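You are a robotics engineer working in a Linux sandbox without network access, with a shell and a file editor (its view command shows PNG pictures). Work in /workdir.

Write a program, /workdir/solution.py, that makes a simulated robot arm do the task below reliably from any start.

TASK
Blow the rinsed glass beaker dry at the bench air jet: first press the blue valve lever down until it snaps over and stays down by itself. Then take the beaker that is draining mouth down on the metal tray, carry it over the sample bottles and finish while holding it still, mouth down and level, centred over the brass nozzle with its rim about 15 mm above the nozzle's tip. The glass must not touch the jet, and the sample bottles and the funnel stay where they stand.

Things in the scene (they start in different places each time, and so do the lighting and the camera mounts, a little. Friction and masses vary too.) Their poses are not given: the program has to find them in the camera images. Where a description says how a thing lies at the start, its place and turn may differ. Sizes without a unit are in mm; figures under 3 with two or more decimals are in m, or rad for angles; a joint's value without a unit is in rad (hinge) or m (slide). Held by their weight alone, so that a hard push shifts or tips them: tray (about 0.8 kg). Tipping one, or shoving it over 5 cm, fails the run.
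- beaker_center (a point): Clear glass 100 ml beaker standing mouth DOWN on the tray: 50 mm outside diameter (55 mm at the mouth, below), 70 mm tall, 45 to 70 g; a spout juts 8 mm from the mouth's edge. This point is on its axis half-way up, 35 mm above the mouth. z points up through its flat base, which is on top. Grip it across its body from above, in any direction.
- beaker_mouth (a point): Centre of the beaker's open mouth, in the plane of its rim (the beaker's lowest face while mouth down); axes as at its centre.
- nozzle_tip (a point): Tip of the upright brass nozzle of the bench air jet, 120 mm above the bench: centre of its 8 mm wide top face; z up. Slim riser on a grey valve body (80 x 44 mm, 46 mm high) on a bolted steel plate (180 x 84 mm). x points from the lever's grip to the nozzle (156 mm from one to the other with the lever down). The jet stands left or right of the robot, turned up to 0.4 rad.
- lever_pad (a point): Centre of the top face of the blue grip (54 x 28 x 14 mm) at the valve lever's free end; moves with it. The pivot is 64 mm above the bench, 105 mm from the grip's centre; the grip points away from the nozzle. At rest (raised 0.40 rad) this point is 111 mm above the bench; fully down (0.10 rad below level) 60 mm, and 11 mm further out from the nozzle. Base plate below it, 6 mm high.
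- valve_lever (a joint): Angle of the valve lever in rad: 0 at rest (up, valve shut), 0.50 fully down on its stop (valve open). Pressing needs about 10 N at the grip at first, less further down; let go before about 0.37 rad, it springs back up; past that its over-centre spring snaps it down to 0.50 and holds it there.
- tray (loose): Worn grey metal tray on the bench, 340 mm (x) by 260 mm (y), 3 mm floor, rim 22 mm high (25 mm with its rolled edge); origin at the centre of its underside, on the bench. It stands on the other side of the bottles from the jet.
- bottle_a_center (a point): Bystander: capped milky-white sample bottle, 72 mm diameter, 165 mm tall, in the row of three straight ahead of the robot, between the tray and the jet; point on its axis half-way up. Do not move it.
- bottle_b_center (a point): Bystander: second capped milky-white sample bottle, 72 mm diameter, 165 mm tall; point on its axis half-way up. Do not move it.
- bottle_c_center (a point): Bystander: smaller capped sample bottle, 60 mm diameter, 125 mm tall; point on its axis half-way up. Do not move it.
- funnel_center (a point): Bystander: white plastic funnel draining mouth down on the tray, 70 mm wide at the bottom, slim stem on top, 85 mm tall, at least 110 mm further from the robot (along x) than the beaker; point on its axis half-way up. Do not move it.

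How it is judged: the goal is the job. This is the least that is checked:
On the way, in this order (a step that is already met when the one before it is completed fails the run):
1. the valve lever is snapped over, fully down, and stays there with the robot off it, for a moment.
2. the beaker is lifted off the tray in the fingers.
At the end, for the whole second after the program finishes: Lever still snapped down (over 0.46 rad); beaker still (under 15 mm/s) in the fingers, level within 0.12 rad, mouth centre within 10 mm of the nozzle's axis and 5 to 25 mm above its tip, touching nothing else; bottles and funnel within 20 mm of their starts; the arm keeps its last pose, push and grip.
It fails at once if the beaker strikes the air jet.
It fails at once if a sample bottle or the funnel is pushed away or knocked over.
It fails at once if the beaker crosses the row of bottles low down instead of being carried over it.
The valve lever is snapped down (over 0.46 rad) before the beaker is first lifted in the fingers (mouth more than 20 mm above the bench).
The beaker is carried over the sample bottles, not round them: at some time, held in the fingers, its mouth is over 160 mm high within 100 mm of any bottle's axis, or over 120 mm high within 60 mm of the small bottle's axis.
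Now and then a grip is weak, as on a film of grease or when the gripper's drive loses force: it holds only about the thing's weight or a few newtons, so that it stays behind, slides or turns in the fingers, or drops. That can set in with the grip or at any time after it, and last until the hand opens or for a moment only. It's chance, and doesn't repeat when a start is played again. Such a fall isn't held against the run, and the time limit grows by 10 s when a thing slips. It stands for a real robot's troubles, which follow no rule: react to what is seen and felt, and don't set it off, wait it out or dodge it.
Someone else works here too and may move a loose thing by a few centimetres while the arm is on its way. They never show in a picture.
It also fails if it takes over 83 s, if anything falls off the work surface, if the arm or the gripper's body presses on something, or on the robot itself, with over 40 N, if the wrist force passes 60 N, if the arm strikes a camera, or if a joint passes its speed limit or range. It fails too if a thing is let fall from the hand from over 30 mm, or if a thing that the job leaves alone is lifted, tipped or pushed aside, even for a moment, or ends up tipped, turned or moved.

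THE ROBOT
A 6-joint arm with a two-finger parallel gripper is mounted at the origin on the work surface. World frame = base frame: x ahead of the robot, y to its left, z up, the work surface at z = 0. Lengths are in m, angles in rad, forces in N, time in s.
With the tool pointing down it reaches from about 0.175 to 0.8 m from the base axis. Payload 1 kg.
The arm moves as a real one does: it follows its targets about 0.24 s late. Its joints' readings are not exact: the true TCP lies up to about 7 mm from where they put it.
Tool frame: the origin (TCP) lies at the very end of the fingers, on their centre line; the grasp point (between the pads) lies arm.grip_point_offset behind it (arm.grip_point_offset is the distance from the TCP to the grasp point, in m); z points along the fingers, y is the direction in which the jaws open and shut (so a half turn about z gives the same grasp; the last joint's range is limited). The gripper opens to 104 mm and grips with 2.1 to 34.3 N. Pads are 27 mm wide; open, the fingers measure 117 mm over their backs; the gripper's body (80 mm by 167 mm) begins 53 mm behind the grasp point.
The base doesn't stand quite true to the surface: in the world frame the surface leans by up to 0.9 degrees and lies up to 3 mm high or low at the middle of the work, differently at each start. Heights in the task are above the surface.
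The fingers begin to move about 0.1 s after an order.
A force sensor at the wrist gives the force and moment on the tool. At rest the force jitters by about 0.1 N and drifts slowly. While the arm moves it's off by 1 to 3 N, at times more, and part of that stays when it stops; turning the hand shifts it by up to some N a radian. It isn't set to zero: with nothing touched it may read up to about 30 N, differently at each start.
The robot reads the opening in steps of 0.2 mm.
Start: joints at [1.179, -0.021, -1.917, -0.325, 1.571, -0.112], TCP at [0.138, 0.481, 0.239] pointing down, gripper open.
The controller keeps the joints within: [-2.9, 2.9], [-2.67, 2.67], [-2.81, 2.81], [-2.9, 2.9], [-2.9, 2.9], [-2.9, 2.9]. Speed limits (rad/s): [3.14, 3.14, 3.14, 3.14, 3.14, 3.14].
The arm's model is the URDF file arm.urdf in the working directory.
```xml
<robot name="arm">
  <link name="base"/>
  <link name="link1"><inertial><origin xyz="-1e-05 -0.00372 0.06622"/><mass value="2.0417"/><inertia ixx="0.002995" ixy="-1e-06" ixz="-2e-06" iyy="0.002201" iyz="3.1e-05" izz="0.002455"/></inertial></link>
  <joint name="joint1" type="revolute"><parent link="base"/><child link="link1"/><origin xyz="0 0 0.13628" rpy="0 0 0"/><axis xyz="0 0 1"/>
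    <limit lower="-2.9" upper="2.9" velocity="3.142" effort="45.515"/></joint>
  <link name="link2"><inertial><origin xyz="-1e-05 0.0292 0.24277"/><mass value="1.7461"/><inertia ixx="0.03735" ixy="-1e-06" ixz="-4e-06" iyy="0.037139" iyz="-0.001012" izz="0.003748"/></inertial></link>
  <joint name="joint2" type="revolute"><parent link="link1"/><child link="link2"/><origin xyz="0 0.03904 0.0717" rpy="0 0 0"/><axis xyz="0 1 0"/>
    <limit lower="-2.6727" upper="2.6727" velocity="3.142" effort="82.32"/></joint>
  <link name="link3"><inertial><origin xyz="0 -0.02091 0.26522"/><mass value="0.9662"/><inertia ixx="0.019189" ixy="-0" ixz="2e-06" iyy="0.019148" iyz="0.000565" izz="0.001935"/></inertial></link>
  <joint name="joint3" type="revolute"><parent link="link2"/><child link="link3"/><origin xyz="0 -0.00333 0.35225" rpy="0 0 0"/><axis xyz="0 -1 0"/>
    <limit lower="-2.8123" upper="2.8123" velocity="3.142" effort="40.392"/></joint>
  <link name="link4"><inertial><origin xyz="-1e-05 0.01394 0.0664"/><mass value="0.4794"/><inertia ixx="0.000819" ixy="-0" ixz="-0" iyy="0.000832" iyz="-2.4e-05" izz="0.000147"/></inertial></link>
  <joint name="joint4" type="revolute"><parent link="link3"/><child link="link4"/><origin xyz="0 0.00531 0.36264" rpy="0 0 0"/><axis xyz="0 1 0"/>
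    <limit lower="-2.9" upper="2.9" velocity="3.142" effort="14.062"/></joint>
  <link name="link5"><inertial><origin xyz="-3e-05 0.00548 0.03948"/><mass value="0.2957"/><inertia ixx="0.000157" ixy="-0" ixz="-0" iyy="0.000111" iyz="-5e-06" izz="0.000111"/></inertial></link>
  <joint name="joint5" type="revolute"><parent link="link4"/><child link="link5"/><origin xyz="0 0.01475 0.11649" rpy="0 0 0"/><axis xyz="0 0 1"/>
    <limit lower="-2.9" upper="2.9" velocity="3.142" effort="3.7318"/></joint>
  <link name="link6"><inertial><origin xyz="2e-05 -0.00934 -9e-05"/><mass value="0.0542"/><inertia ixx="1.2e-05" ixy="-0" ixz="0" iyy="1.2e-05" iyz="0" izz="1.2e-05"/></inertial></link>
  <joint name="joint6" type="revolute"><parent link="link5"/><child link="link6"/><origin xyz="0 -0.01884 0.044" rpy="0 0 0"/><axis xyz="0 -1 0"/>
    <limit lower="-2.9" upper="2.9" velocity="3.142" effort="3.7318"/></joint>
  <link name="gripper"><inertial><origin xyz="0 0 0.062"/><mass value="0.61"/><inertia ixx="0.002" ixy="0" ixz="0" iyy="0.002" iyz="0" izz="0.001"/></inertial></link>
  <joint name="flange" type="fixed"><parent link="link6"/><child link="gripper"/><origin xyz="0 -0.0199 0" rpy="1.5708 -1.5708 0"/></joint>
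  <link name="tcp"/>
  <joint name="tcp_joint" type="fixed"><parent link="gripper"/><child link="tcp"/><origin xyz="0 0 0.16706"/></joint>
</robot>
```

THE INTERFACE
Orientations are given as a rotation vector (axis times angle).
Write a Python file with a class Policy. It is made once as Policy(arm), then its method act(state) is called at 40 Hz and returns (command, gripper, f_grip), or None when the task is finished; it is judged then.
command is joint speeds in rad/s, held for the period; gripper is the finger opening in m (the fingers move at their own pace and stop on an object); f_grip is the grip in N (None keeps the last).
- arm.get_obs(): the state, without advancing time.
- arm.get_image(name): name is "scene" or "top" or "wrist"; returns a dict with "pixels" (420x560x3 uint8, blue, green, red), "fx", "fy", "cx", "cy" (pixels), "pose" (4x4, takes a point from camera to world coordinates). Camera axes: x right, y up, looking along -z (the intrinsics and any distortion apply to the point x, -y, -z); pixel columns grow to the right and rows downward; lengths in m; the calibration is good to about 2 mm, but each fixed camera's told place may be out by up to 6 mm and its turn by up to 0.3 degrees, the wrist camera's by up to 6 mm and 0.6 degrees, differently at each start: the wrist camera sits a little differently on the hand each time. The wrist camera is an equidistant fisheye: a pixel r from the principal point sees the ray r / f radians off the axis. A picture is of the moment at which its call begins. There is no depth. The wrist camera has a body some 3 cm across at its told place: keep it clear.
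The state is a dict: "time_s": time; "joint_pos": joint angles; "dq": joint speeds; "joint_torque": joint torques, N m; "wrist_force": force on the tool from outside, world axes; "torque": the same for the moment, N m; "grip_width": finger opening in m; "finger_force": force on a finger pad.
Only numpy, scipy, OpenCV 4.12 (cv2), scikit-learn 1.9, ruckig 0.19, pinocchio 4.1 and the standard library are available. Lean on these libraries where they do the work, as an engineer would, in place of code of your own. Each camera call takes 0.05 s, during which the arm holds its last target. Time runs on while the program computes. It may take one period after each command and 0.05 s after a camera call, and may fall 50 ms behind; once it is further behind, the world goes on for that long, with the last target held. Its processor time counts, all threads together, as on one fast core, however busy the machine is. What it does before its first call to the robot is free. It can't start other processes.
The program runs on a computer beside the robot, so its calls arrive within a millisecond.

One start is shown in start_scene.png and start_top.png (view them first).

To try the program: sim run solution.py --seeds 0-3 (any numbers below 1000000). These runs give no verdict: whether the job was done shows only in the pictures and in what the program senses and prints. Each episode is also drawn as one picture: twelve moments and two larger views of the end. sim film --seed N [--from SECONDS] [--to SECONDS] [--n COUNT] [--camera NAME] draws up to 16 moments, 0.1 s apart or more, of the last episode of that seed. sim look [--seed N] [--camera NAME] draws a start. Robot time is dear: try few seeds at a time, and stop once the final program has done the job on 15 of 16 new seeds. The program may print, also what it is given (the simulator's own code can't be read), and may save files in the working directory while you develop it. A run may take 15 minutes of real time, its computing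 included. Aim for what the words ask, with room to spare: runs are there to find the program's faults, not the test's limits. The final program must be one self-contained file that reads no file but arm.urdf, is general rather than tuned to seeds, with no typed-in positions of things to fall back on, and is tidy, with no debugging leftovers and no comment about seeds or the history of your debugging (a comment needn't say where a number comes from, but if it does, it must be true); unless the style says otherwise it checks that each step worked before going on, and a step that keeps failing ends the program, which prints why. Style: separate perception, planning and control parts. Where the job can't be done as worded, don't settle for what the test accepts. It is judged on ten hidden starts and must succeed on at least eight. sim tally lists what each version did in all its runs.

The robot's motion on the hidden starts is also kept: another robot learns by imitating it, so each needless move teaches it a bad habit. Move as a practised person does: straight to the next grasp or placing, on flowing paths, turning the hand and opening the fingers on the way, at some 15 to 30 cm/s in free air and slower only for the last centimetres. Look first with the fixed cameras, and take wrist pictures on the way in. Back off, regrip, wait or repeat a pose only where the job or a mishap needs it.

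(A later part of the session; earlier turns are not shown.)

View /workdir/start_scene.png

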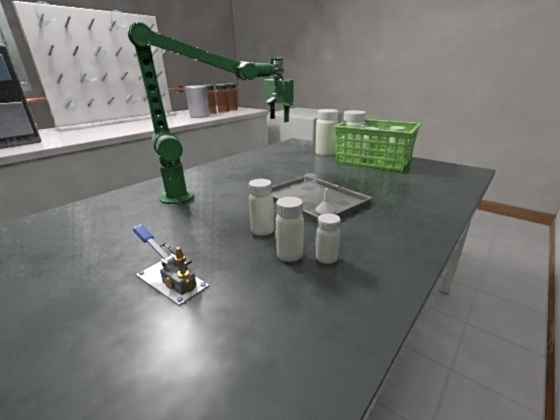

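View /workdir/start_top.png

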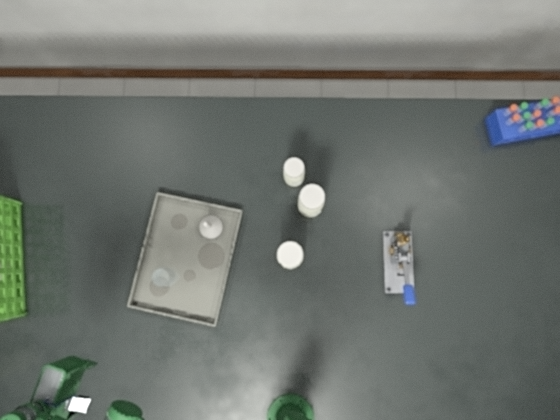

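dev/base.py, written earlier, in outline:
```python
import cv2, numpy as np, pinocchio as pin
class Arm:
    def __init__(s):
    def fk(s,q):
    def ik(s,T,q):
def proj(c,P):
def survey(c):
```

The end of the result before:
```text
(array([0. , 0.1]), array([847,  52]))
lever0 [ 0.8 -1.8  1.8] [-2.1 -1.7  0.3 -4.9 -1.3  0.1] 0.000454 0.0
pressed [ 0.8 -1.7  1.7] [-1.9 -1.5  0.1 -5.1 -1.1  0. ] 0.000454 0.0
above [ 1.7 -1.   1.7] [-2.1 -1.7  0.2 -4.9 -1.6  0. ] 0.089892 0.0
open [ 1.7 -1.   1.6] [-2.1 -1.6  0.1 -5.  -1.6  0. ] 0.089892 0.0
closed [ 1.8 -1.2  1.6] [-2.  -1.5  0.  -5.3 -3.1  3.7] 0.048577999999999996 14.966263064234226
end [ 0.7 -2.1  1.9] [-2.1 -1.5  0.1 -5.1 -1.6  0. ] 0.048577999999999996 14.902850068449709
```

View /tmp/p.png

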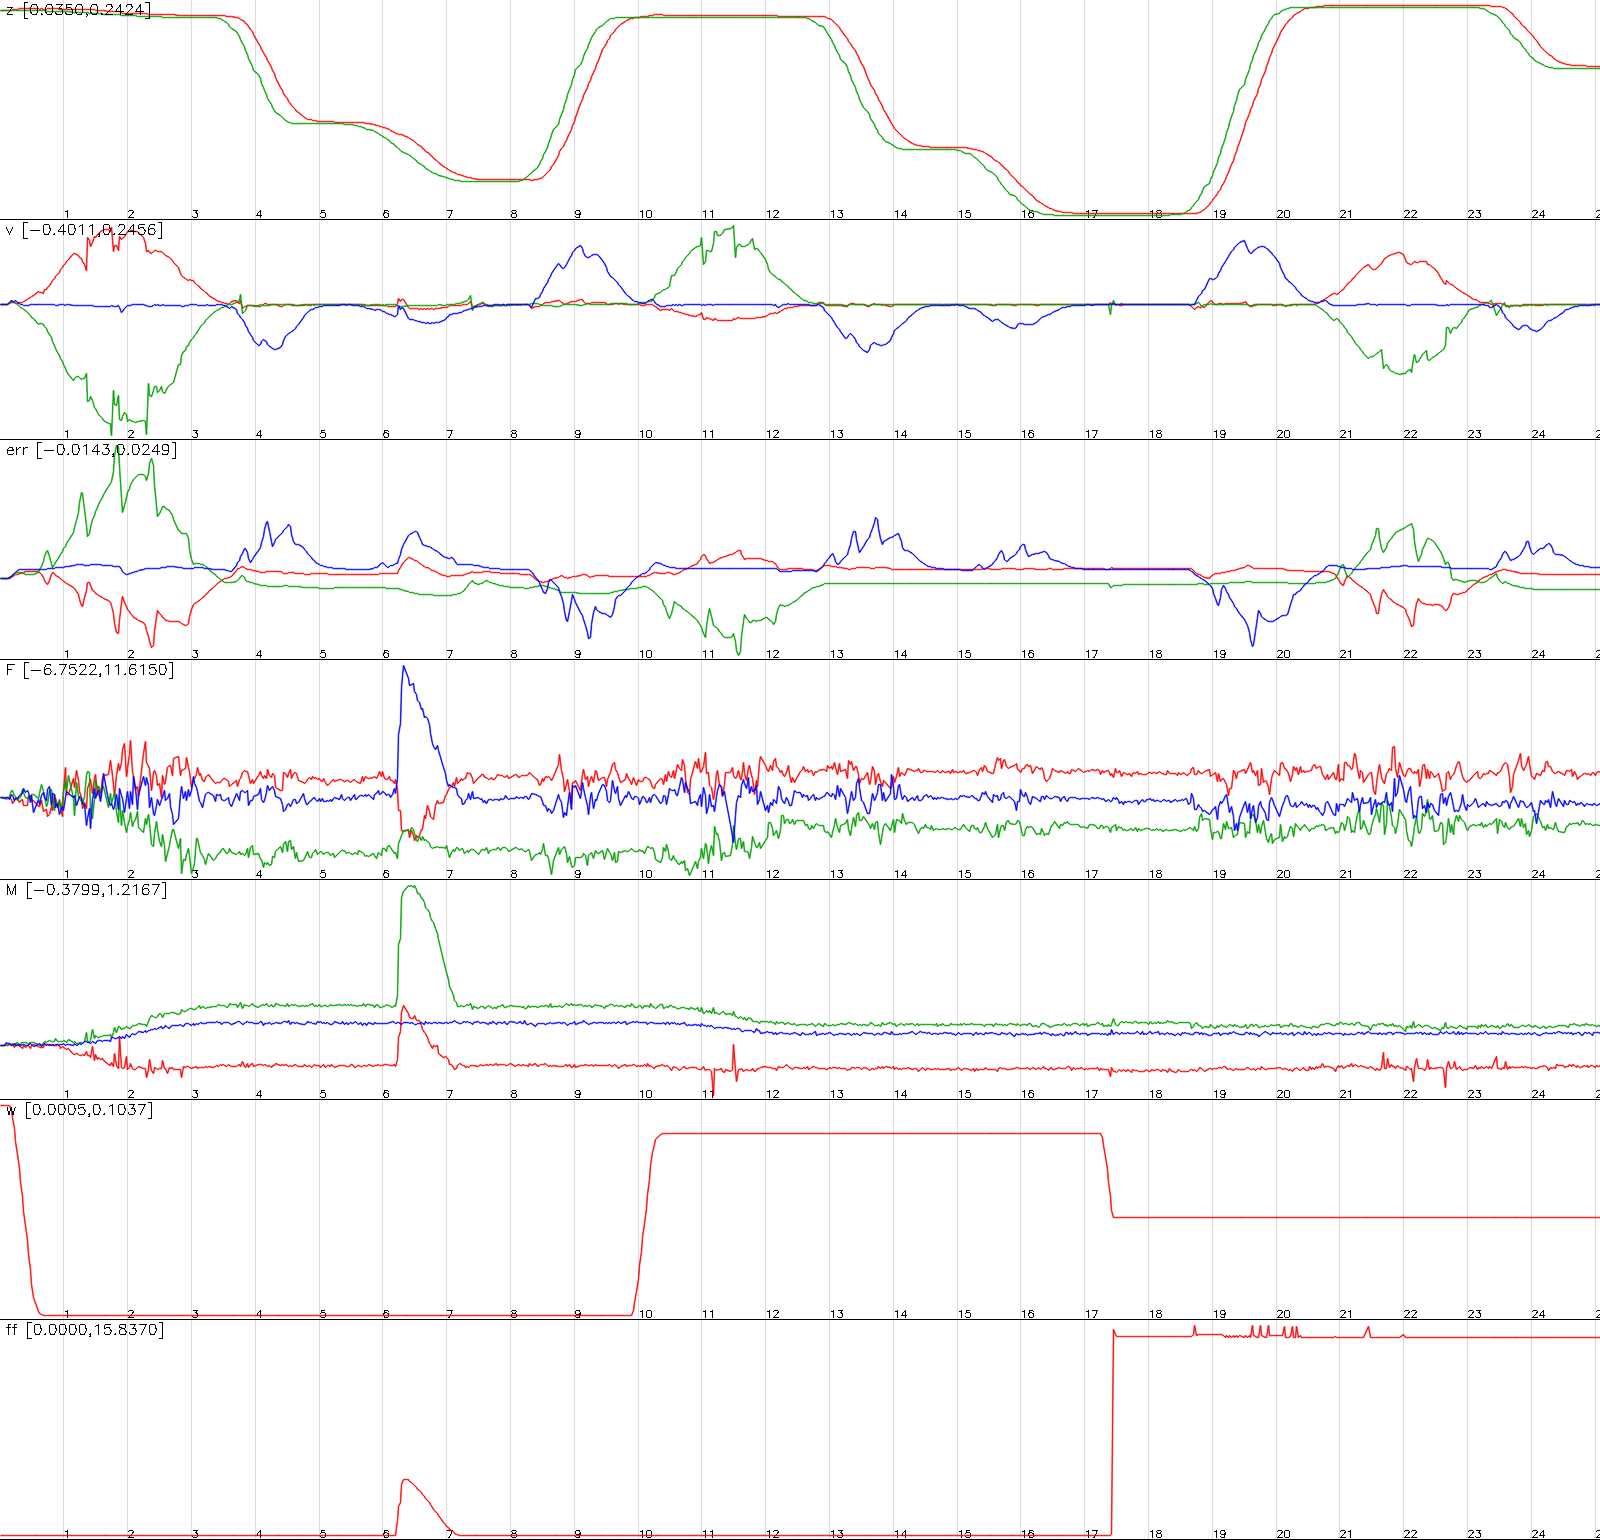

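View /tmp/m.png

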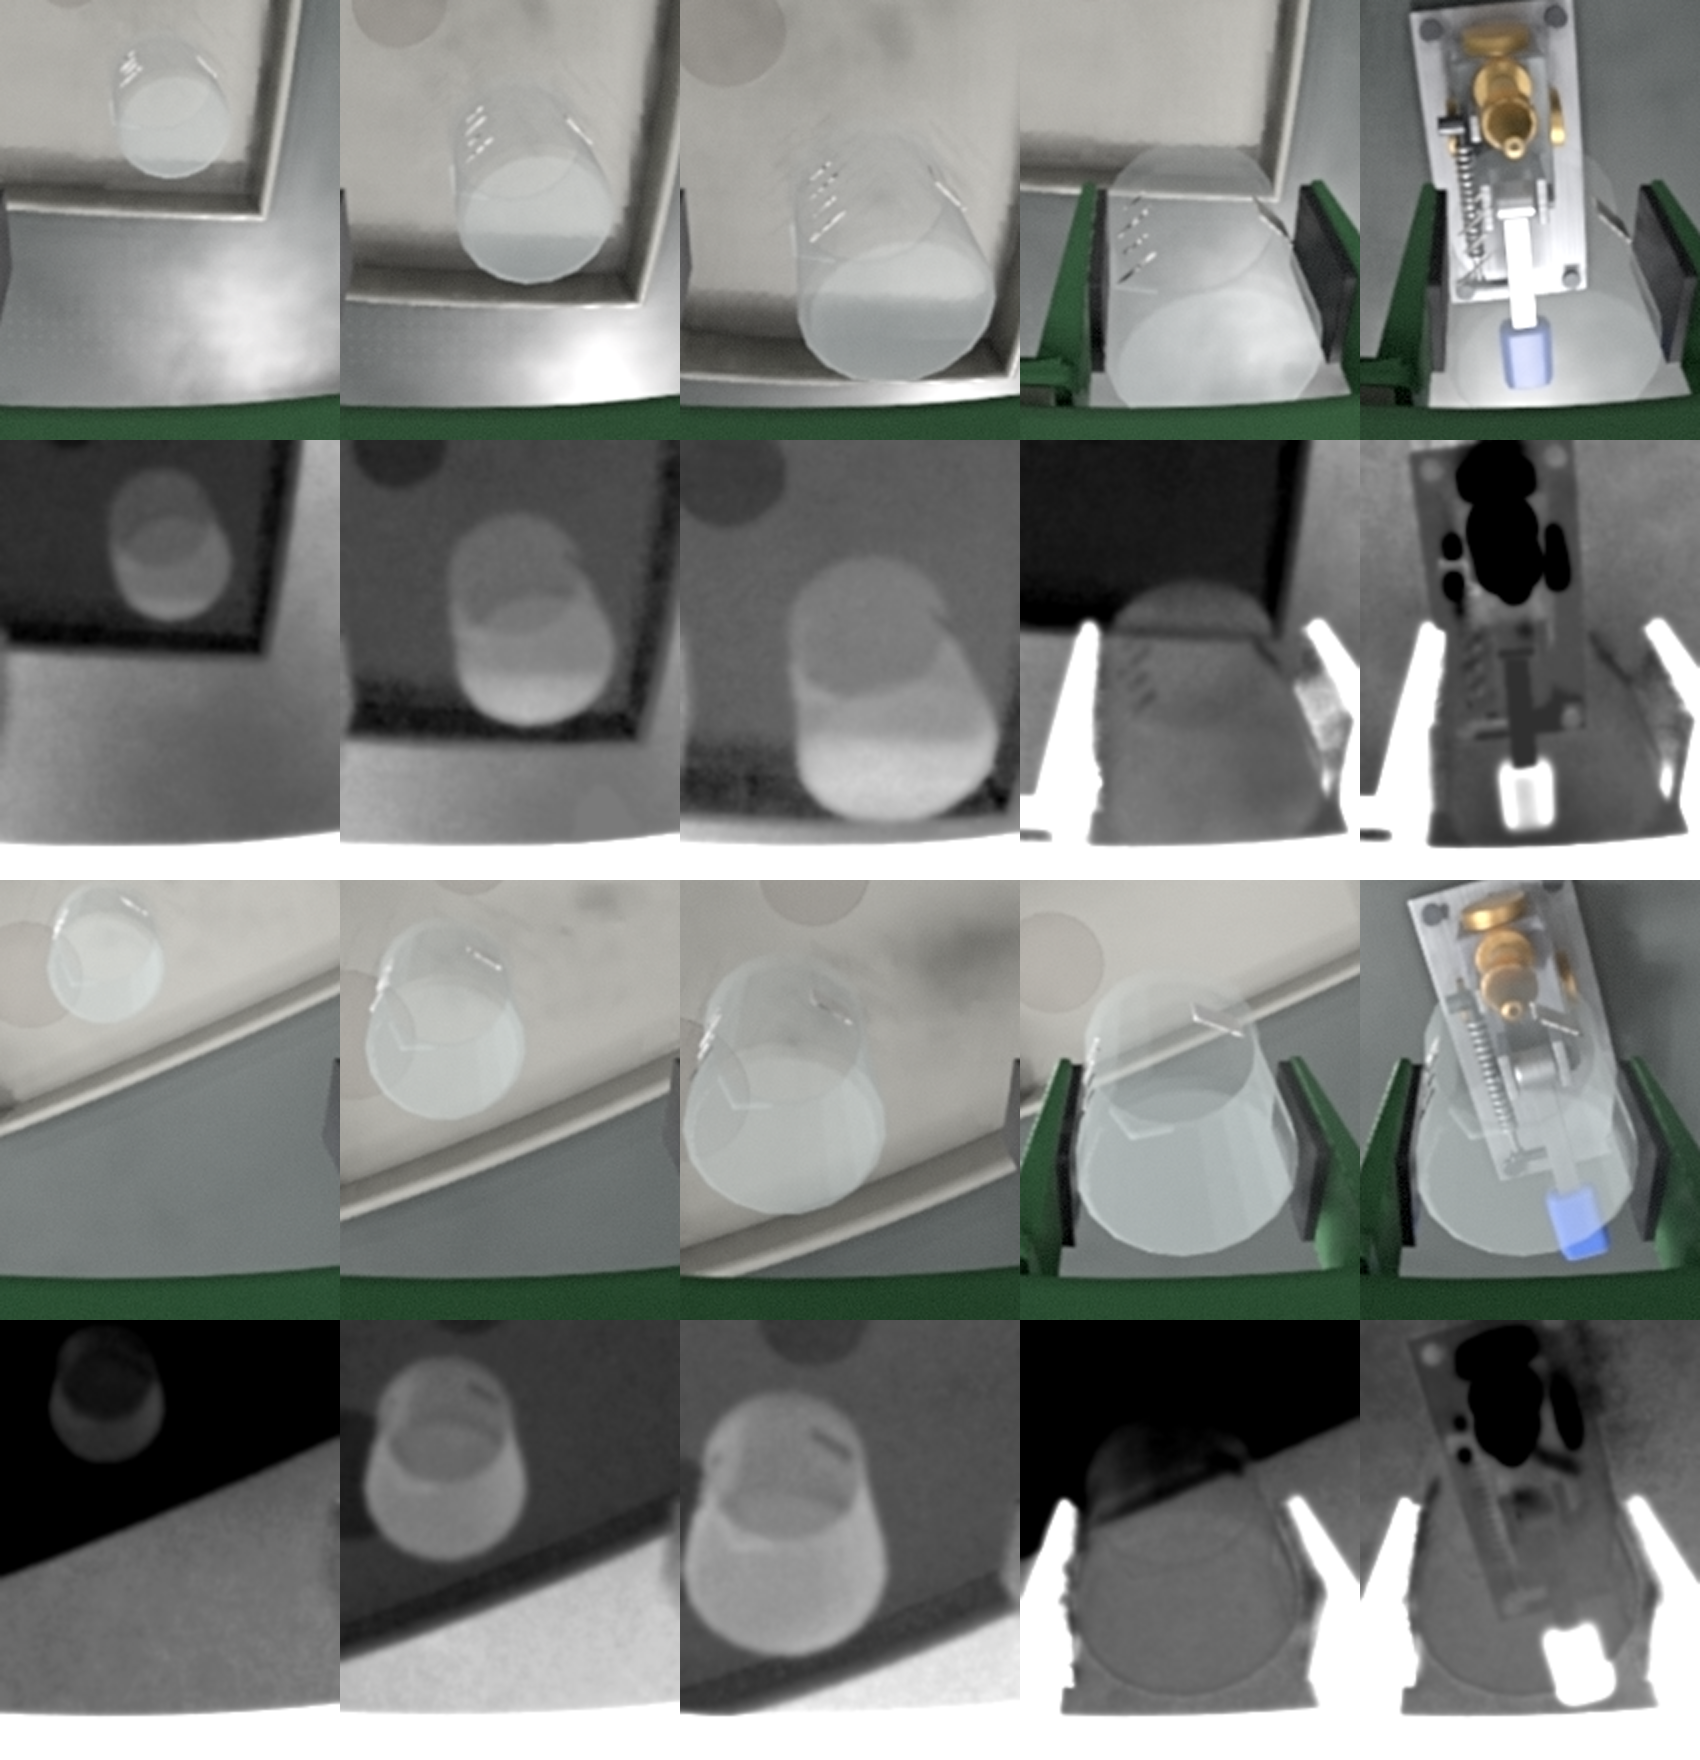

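```bash
cd /workdir; cat > dev/an2.py <<'E'
import pickle,cv2,numpy as np
o=[]
log,im=pickle.load(open('data/p1_0.537.pkl','rb')); log,im2=pickle.load(open('data/p1_0.339.pkl','rb'))
def crop(p,x,y,w=110,h=80,s=5):
    return cv2.resize(p[y:y+h,x:x+w],None,fx=s,fy=s,interpolation=cv2.INTER_CUBIC)
r1=np.hstack([crop(im[6][2]['pixels'],120,60),crop(im[11][2]['pixels'],70,80),crop(im[15][2]['pixels'],0,80)])
r2=np.hstack([crop(im2[6][2]['pixels'],350,60),crop(im2[11][2]['pixels'],420,70),crop(im2[52][2]['pixels'],240,180)])
D=[pickle.load(open(f'data/start_{i}.pkl','rb'))['wrist']['pixels'] for i in range(14)]
r3=np.hstack([crop(D[0],140,240),crop(D[0],370,240),crop(im2[6][2]['pixels'],240,240)])
r4=np.hstack([cv2.resize(D[i][220:400,100:500],(550,248)) for i in (2,3,4)])
r5=np.hstack([cv2.resize(D[i][220:400,100:500],(550,248)) for i in (5,9,11)])
cv2.imwrite('/tmp/m.png',np.vstack([r1,r2,r3,r4,r5]))
for i in range(14):
    p=pickle.load(open(f'data/start_{i}.pkl','rb'));print(i,p['st']['grip_width'])
E
python dev/an2.py
```

View /tmp/m.png

```text
0 0.103739
1 0.103739
2 0.103739
3 0.103739
4 0.103739
5 0.103739
6 0.103739
7 0.103739
8 0.103739
9 0.103739
10 0.103739
11 0.103739
12 0.103739
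13 0.103739
```

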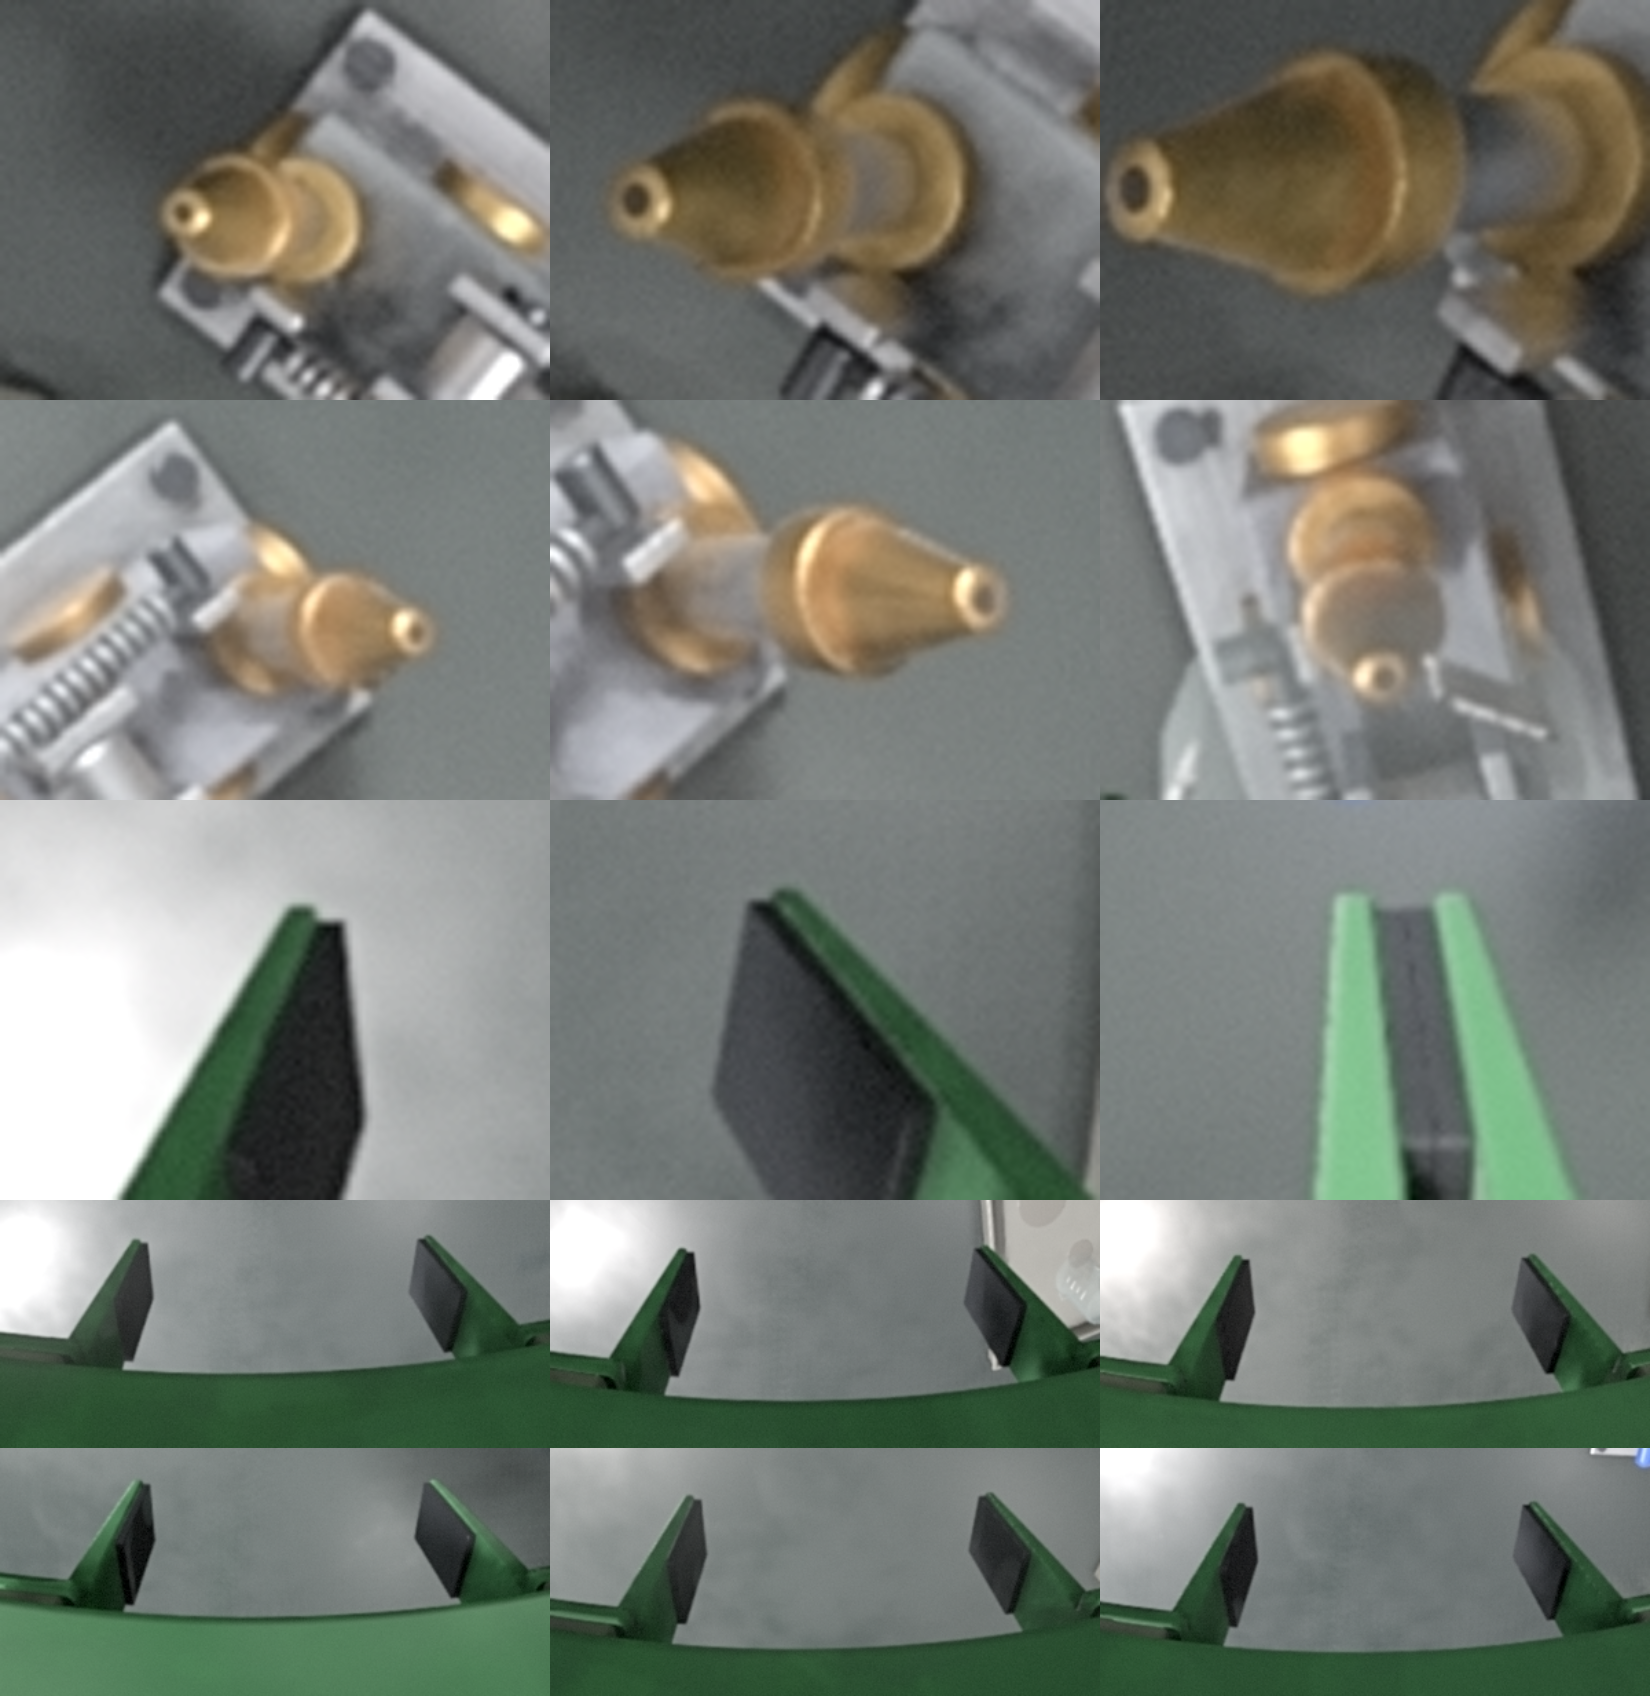

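```bash
cd /workdir; cat > dev/an3.py <<'E'
import pickle,cv2,numpy as np,sys
sys.path.insert(0,'dev'); from base import Arm
from scipy.optimize import least_squares
np.set_printoptions(precision=2,suppress=True,linewidth=200)
A=Arm()
def ray(c,uv):
    d=(np.array(uv)-[c['cx'],c['cy']])/c['fx']; r=np.linalg.norm(d); return np.r_[d[0]*np.sin(r)/r,-d[1]*np.sin(r)/r,-np.cos(r)]
def proj(c,P):
    p=(P-c['pose'][:3,3])@c['pose'][:3,:3]; h=np.hypot(p[...,0],p[...,1])+1e-12; k=np.arctan2(h,-p[...,2])/h*c['fx']
    return np.stack([c['cx']+k*p[...,0],c['cy']-k*p[...,1]],-1)
out=[]
for i in range(14):
    d=pickle.load(open(f'data/start_{i}.pkl','rb')); c=d['wrist']; M=np.linalg.inv(A.fk(d['st']['joint_pos']))@c['pose']
    f=c['pixels'].astype(np.float32)+4; g=np.log(f[...,1])-np.log(f[...,0]*f[...,2])/2
    m=(g>.2).astype(np.uint8); n,lab=cv2.connectedComponents(m); m=lab==lab[410,280]
    R=[]
    for a,b in((120,290),(310,480)):
        ys,xs=np.nonzero(m[:,a:b]); k=ys<=ys.min()+2; uv=(xs[k].mean()+a,ys[k].mean()); R.append(M[:3,:3]@ray(c,uv))
    P=[M[:3,3]+r*(0-M[2,3])/r[2] for r in R]; out.append(np.r_[P[0],P[1]]*1000); print(i,out[-1],out[-1][4]-out[-1][1])
print(np.mean(out,0),np.std(out,0))
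for f in ['0.537','0.339']:
    log,im=pickle.load(open(f'data/p1_{f}.pkl','rb'))
    g0={'0.537':[.684,-.133,.12],'0.339':[.484,.304,.12]}[f]
    G=np.stack(np.meshgrid(np.arange(-.025,.025,.0005),np.arange(-.025,.025,.0005),[0]),-1).reshape(-1,3)+g0
    a=np.arange(12)*np.pi/6; ring=np.c_[np.cos(a),np.sin(a),0*a]
    obs=[]
    for i,(tag,st,c) in enumerate(im):
        if i in list(range(4,15))+list(range(18,23))+list(range(45,53)):
            fl=c['pixels'].astype(np.float32)+4; L=np.log(fl[...,2]); B=L-np.log(fl[...,0])
            def S(I,P): uv=proj(c,P).astype(np.float32); return cv2.remap(I,uv[...,0],uv[...,1],cv2.INTER_LINEAR)
            r=S(L,G[:,None]+ring*.003); ce=S(L,G[:,None]+ring[::3]*.0007).mean(1); o=S(L,G[:,None]+ring*.0055); b=S(B,G[:,None]+ring*.003).mean(1)
            sc=(r.mean(1)-r.std(1)-ce+.5*(r.mean(1)-o.mean(1)))*np.clip(b/.25,0,1)
            k=sc.argmax(); far=np.linalg.norm(G-G[k],axis=1)>.005
            print(i,tag,G[k]*1000,sc[k].round(2),sc[far].max().round(2),b[k].round(2)); obs.append((c,proj(c,G[k]),i))
    for ob in (obs,[o for o in obs if o[2]<23],[o for o in obs if o[2]>23]):
        r=least_squares(lambda p:np.concatenate([proj(c,p)-uv for c,uv,_ in ob]),g0,loss='soft_l1'); print(r.x*1000,np.abs(r.fun).mean())
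E
python dev/an3.py
```

```text
0 [  8.16 -55.81   0.     9.01  59.2    0.  ] 115.01732774067153
1 [  9.62 -61.37   0.     9.38  53.69   0.  ] 115.05214129944014
2 [ 14.99 -55.79   0.    15.77  54.84   0.  ] 110.62808725929914
3 [ 11.53 -57.71   0.    11.98  57.69   0.  ] 115.3998573020877
4 [  8.7  -55.8    0.     7.99  57.68   0.  ] 113.47993600373465
5 [ 18.32 -54.42   0.    17.28  57.16   0.  ] 111.5825119169566
6 [ 10.46 -56.39   0.    10.73  60.43   0.  ] 116.82148256806295
7 [ 11.43 -59.15   0.    11.61  56.19   0.  ] 115.3374389005273
8 [ 10.95 -59.19   0.     9.86  55.4    0.  ] 114.59544440280555
9 [ 11.56 -55.31   0.    11.33  61.07   0.  ] 116.38026204777287
10 [  9.72 -59.84   0.    10.58  51.24   0.  ] 111.08264670896585
11 [  8.76 -54.54  -0.     7.95  58.06   0.  ] 112.60108095418376
12 [ 12.71 -58.65   0.    12.65  58.27   0.  ] 116.92316593046385
13 [ 11.53 -54.45   0.    10.81  61.7    0.  ] 116.14914635841055
[ 11.32 -57.03  -0.    11.21  57.33   0.  ] [2.59 2.18 0.   2.57 2.8  0.  ]
4 tolever [ 659. -158.  120.] 0.0 0.0 0.0
5 tolever [ 665.5 -121.   120. ] 0.73 0.6 0.59
6 tolever [ 674.5 -128.5  120. ] 0.55 0.15 0.35
7 lever [ 675. -129.  120.] 0.52 0.15 0.34
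8 lever [ 675. -129.  120.] 0.54 0.15 0.35
9 lever [ 674.5 -129.5  120. ] 0.7 0.24 0.35
10 lever [ 674.5 -130.   120. ] 0.75 0.15 0.37
11 lever0 [ 674. -130.  120.] 0.7 0.13 0.37
12 press [ 674. -130.  120.] 0.76 0.09 0.37
13 press [ 674.  -130.5  120. ] 0.74 0.09 0.39
14 press [ 673.5 -130.5  120. ] 0.78 0.07 0.38
18 up [ 673.5 -130.5  120. ] 0.8 0.09 0.38
19 up [ 674. -130.  120.] 0.71 0.1 0.37
20 up [ 674.5 -129.5  120. ] 0.58 0.21 0.36
21 up [ 675. -129.  120.] 0.62 0.14 0.35
22 tobeaker [ 675.  -128.5  120. ] 0.53 0.16 0.34
45 carry [ 676. -128.  120.] 0.48 0.07 0.31
46 carry [ 676.5 -131.   120. ] 0.48 0.15 0.39
47 carry [ 676. -132.  120.] 0.46 0.19 0.34
48 final [ 676.5 -132.   120. ] 0.47 0.18 0.37
49 final [ 676.5 -132.   120. ] 0.54 0.2 0.35
50 final [ 676.5 -132.5  120. ] 0.59 0.24 0.34
51 final [ 676.5 -132.5  120. ] 0.6 0.2 0.32
52 end [ 676.5 -132.5  120. ] 0.55 0.28 0.29
[ 675.27 -129.15  117.84] 2.2339906816208384
[ 675.95 -128.14  116.15] 2.1491779129123136
[ 675.01 -132.38  115.83] 0.49427101133549467
4 tolever [477.5 306.5 120. ] 0.06 0.05 0.23
5 tolever [478. 305. 120.] 0.18 0.03 0.25
6 tolever [478. 305. 120.] 0.23 0.06 0.27
7 lever [478.  304.5 120. ] 0.25 0.05 0.27
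8 lever [478. 305. 120.] 0.24 0.04 0.27
9 lever [478. 305. 120.] 0.3 0.05 0.27
10 lever [477.5 305.5 120. ] 0.33 0.06 0.27
11 lever0 [477.  305.5 120. ] 0.36 0.04 0.28
12 press [477. 305. 120.] 0.33 0.06 0.29
13 press [477.  305.5 120. ] 0.34 0.09 0.27
14 press [470.5 304.5 120. ] 0.77 0.61 0.35
18 up [467.  303.5 120. ] 0.71 0.65 0.26
19 up [477.  305.5 120. ] 0.34 0.08 0.27
20 up [478. 305. 120.] 0.27 0.04 0.26
21 up [478. 305. 120.] 0.26 0.08 0.27
22 tobeaker [478.  304.5 120. ] 0.23 0.09 0.25
45 carry [501.5 285.  120. ] 0.04 0.04 0.14
46 carry [484. 306. 120.] 0.38 0.23 0.32
47 carry [485. 307. 120.] 0.26 0.06 0.32
48 final [485. 307. 120.] 0.23 0.08 0.32
49 final [485. 307. 120.] 0.24 0.09 0.26
50 final [485.5 307.  120. ] 0.17 0.09 0.21
51 final [485.5 307.  120. ] 0.18 0.12 0.21
52 end [485.5 307.  120. ] 0.17 0.08 0.2
[482.3  303.51 112.31] 1.8352797551375621
[481.97 303.29 112.84] 1.2432020801577788
[479.74 306.38 104.69] 1.4073926235298693
```

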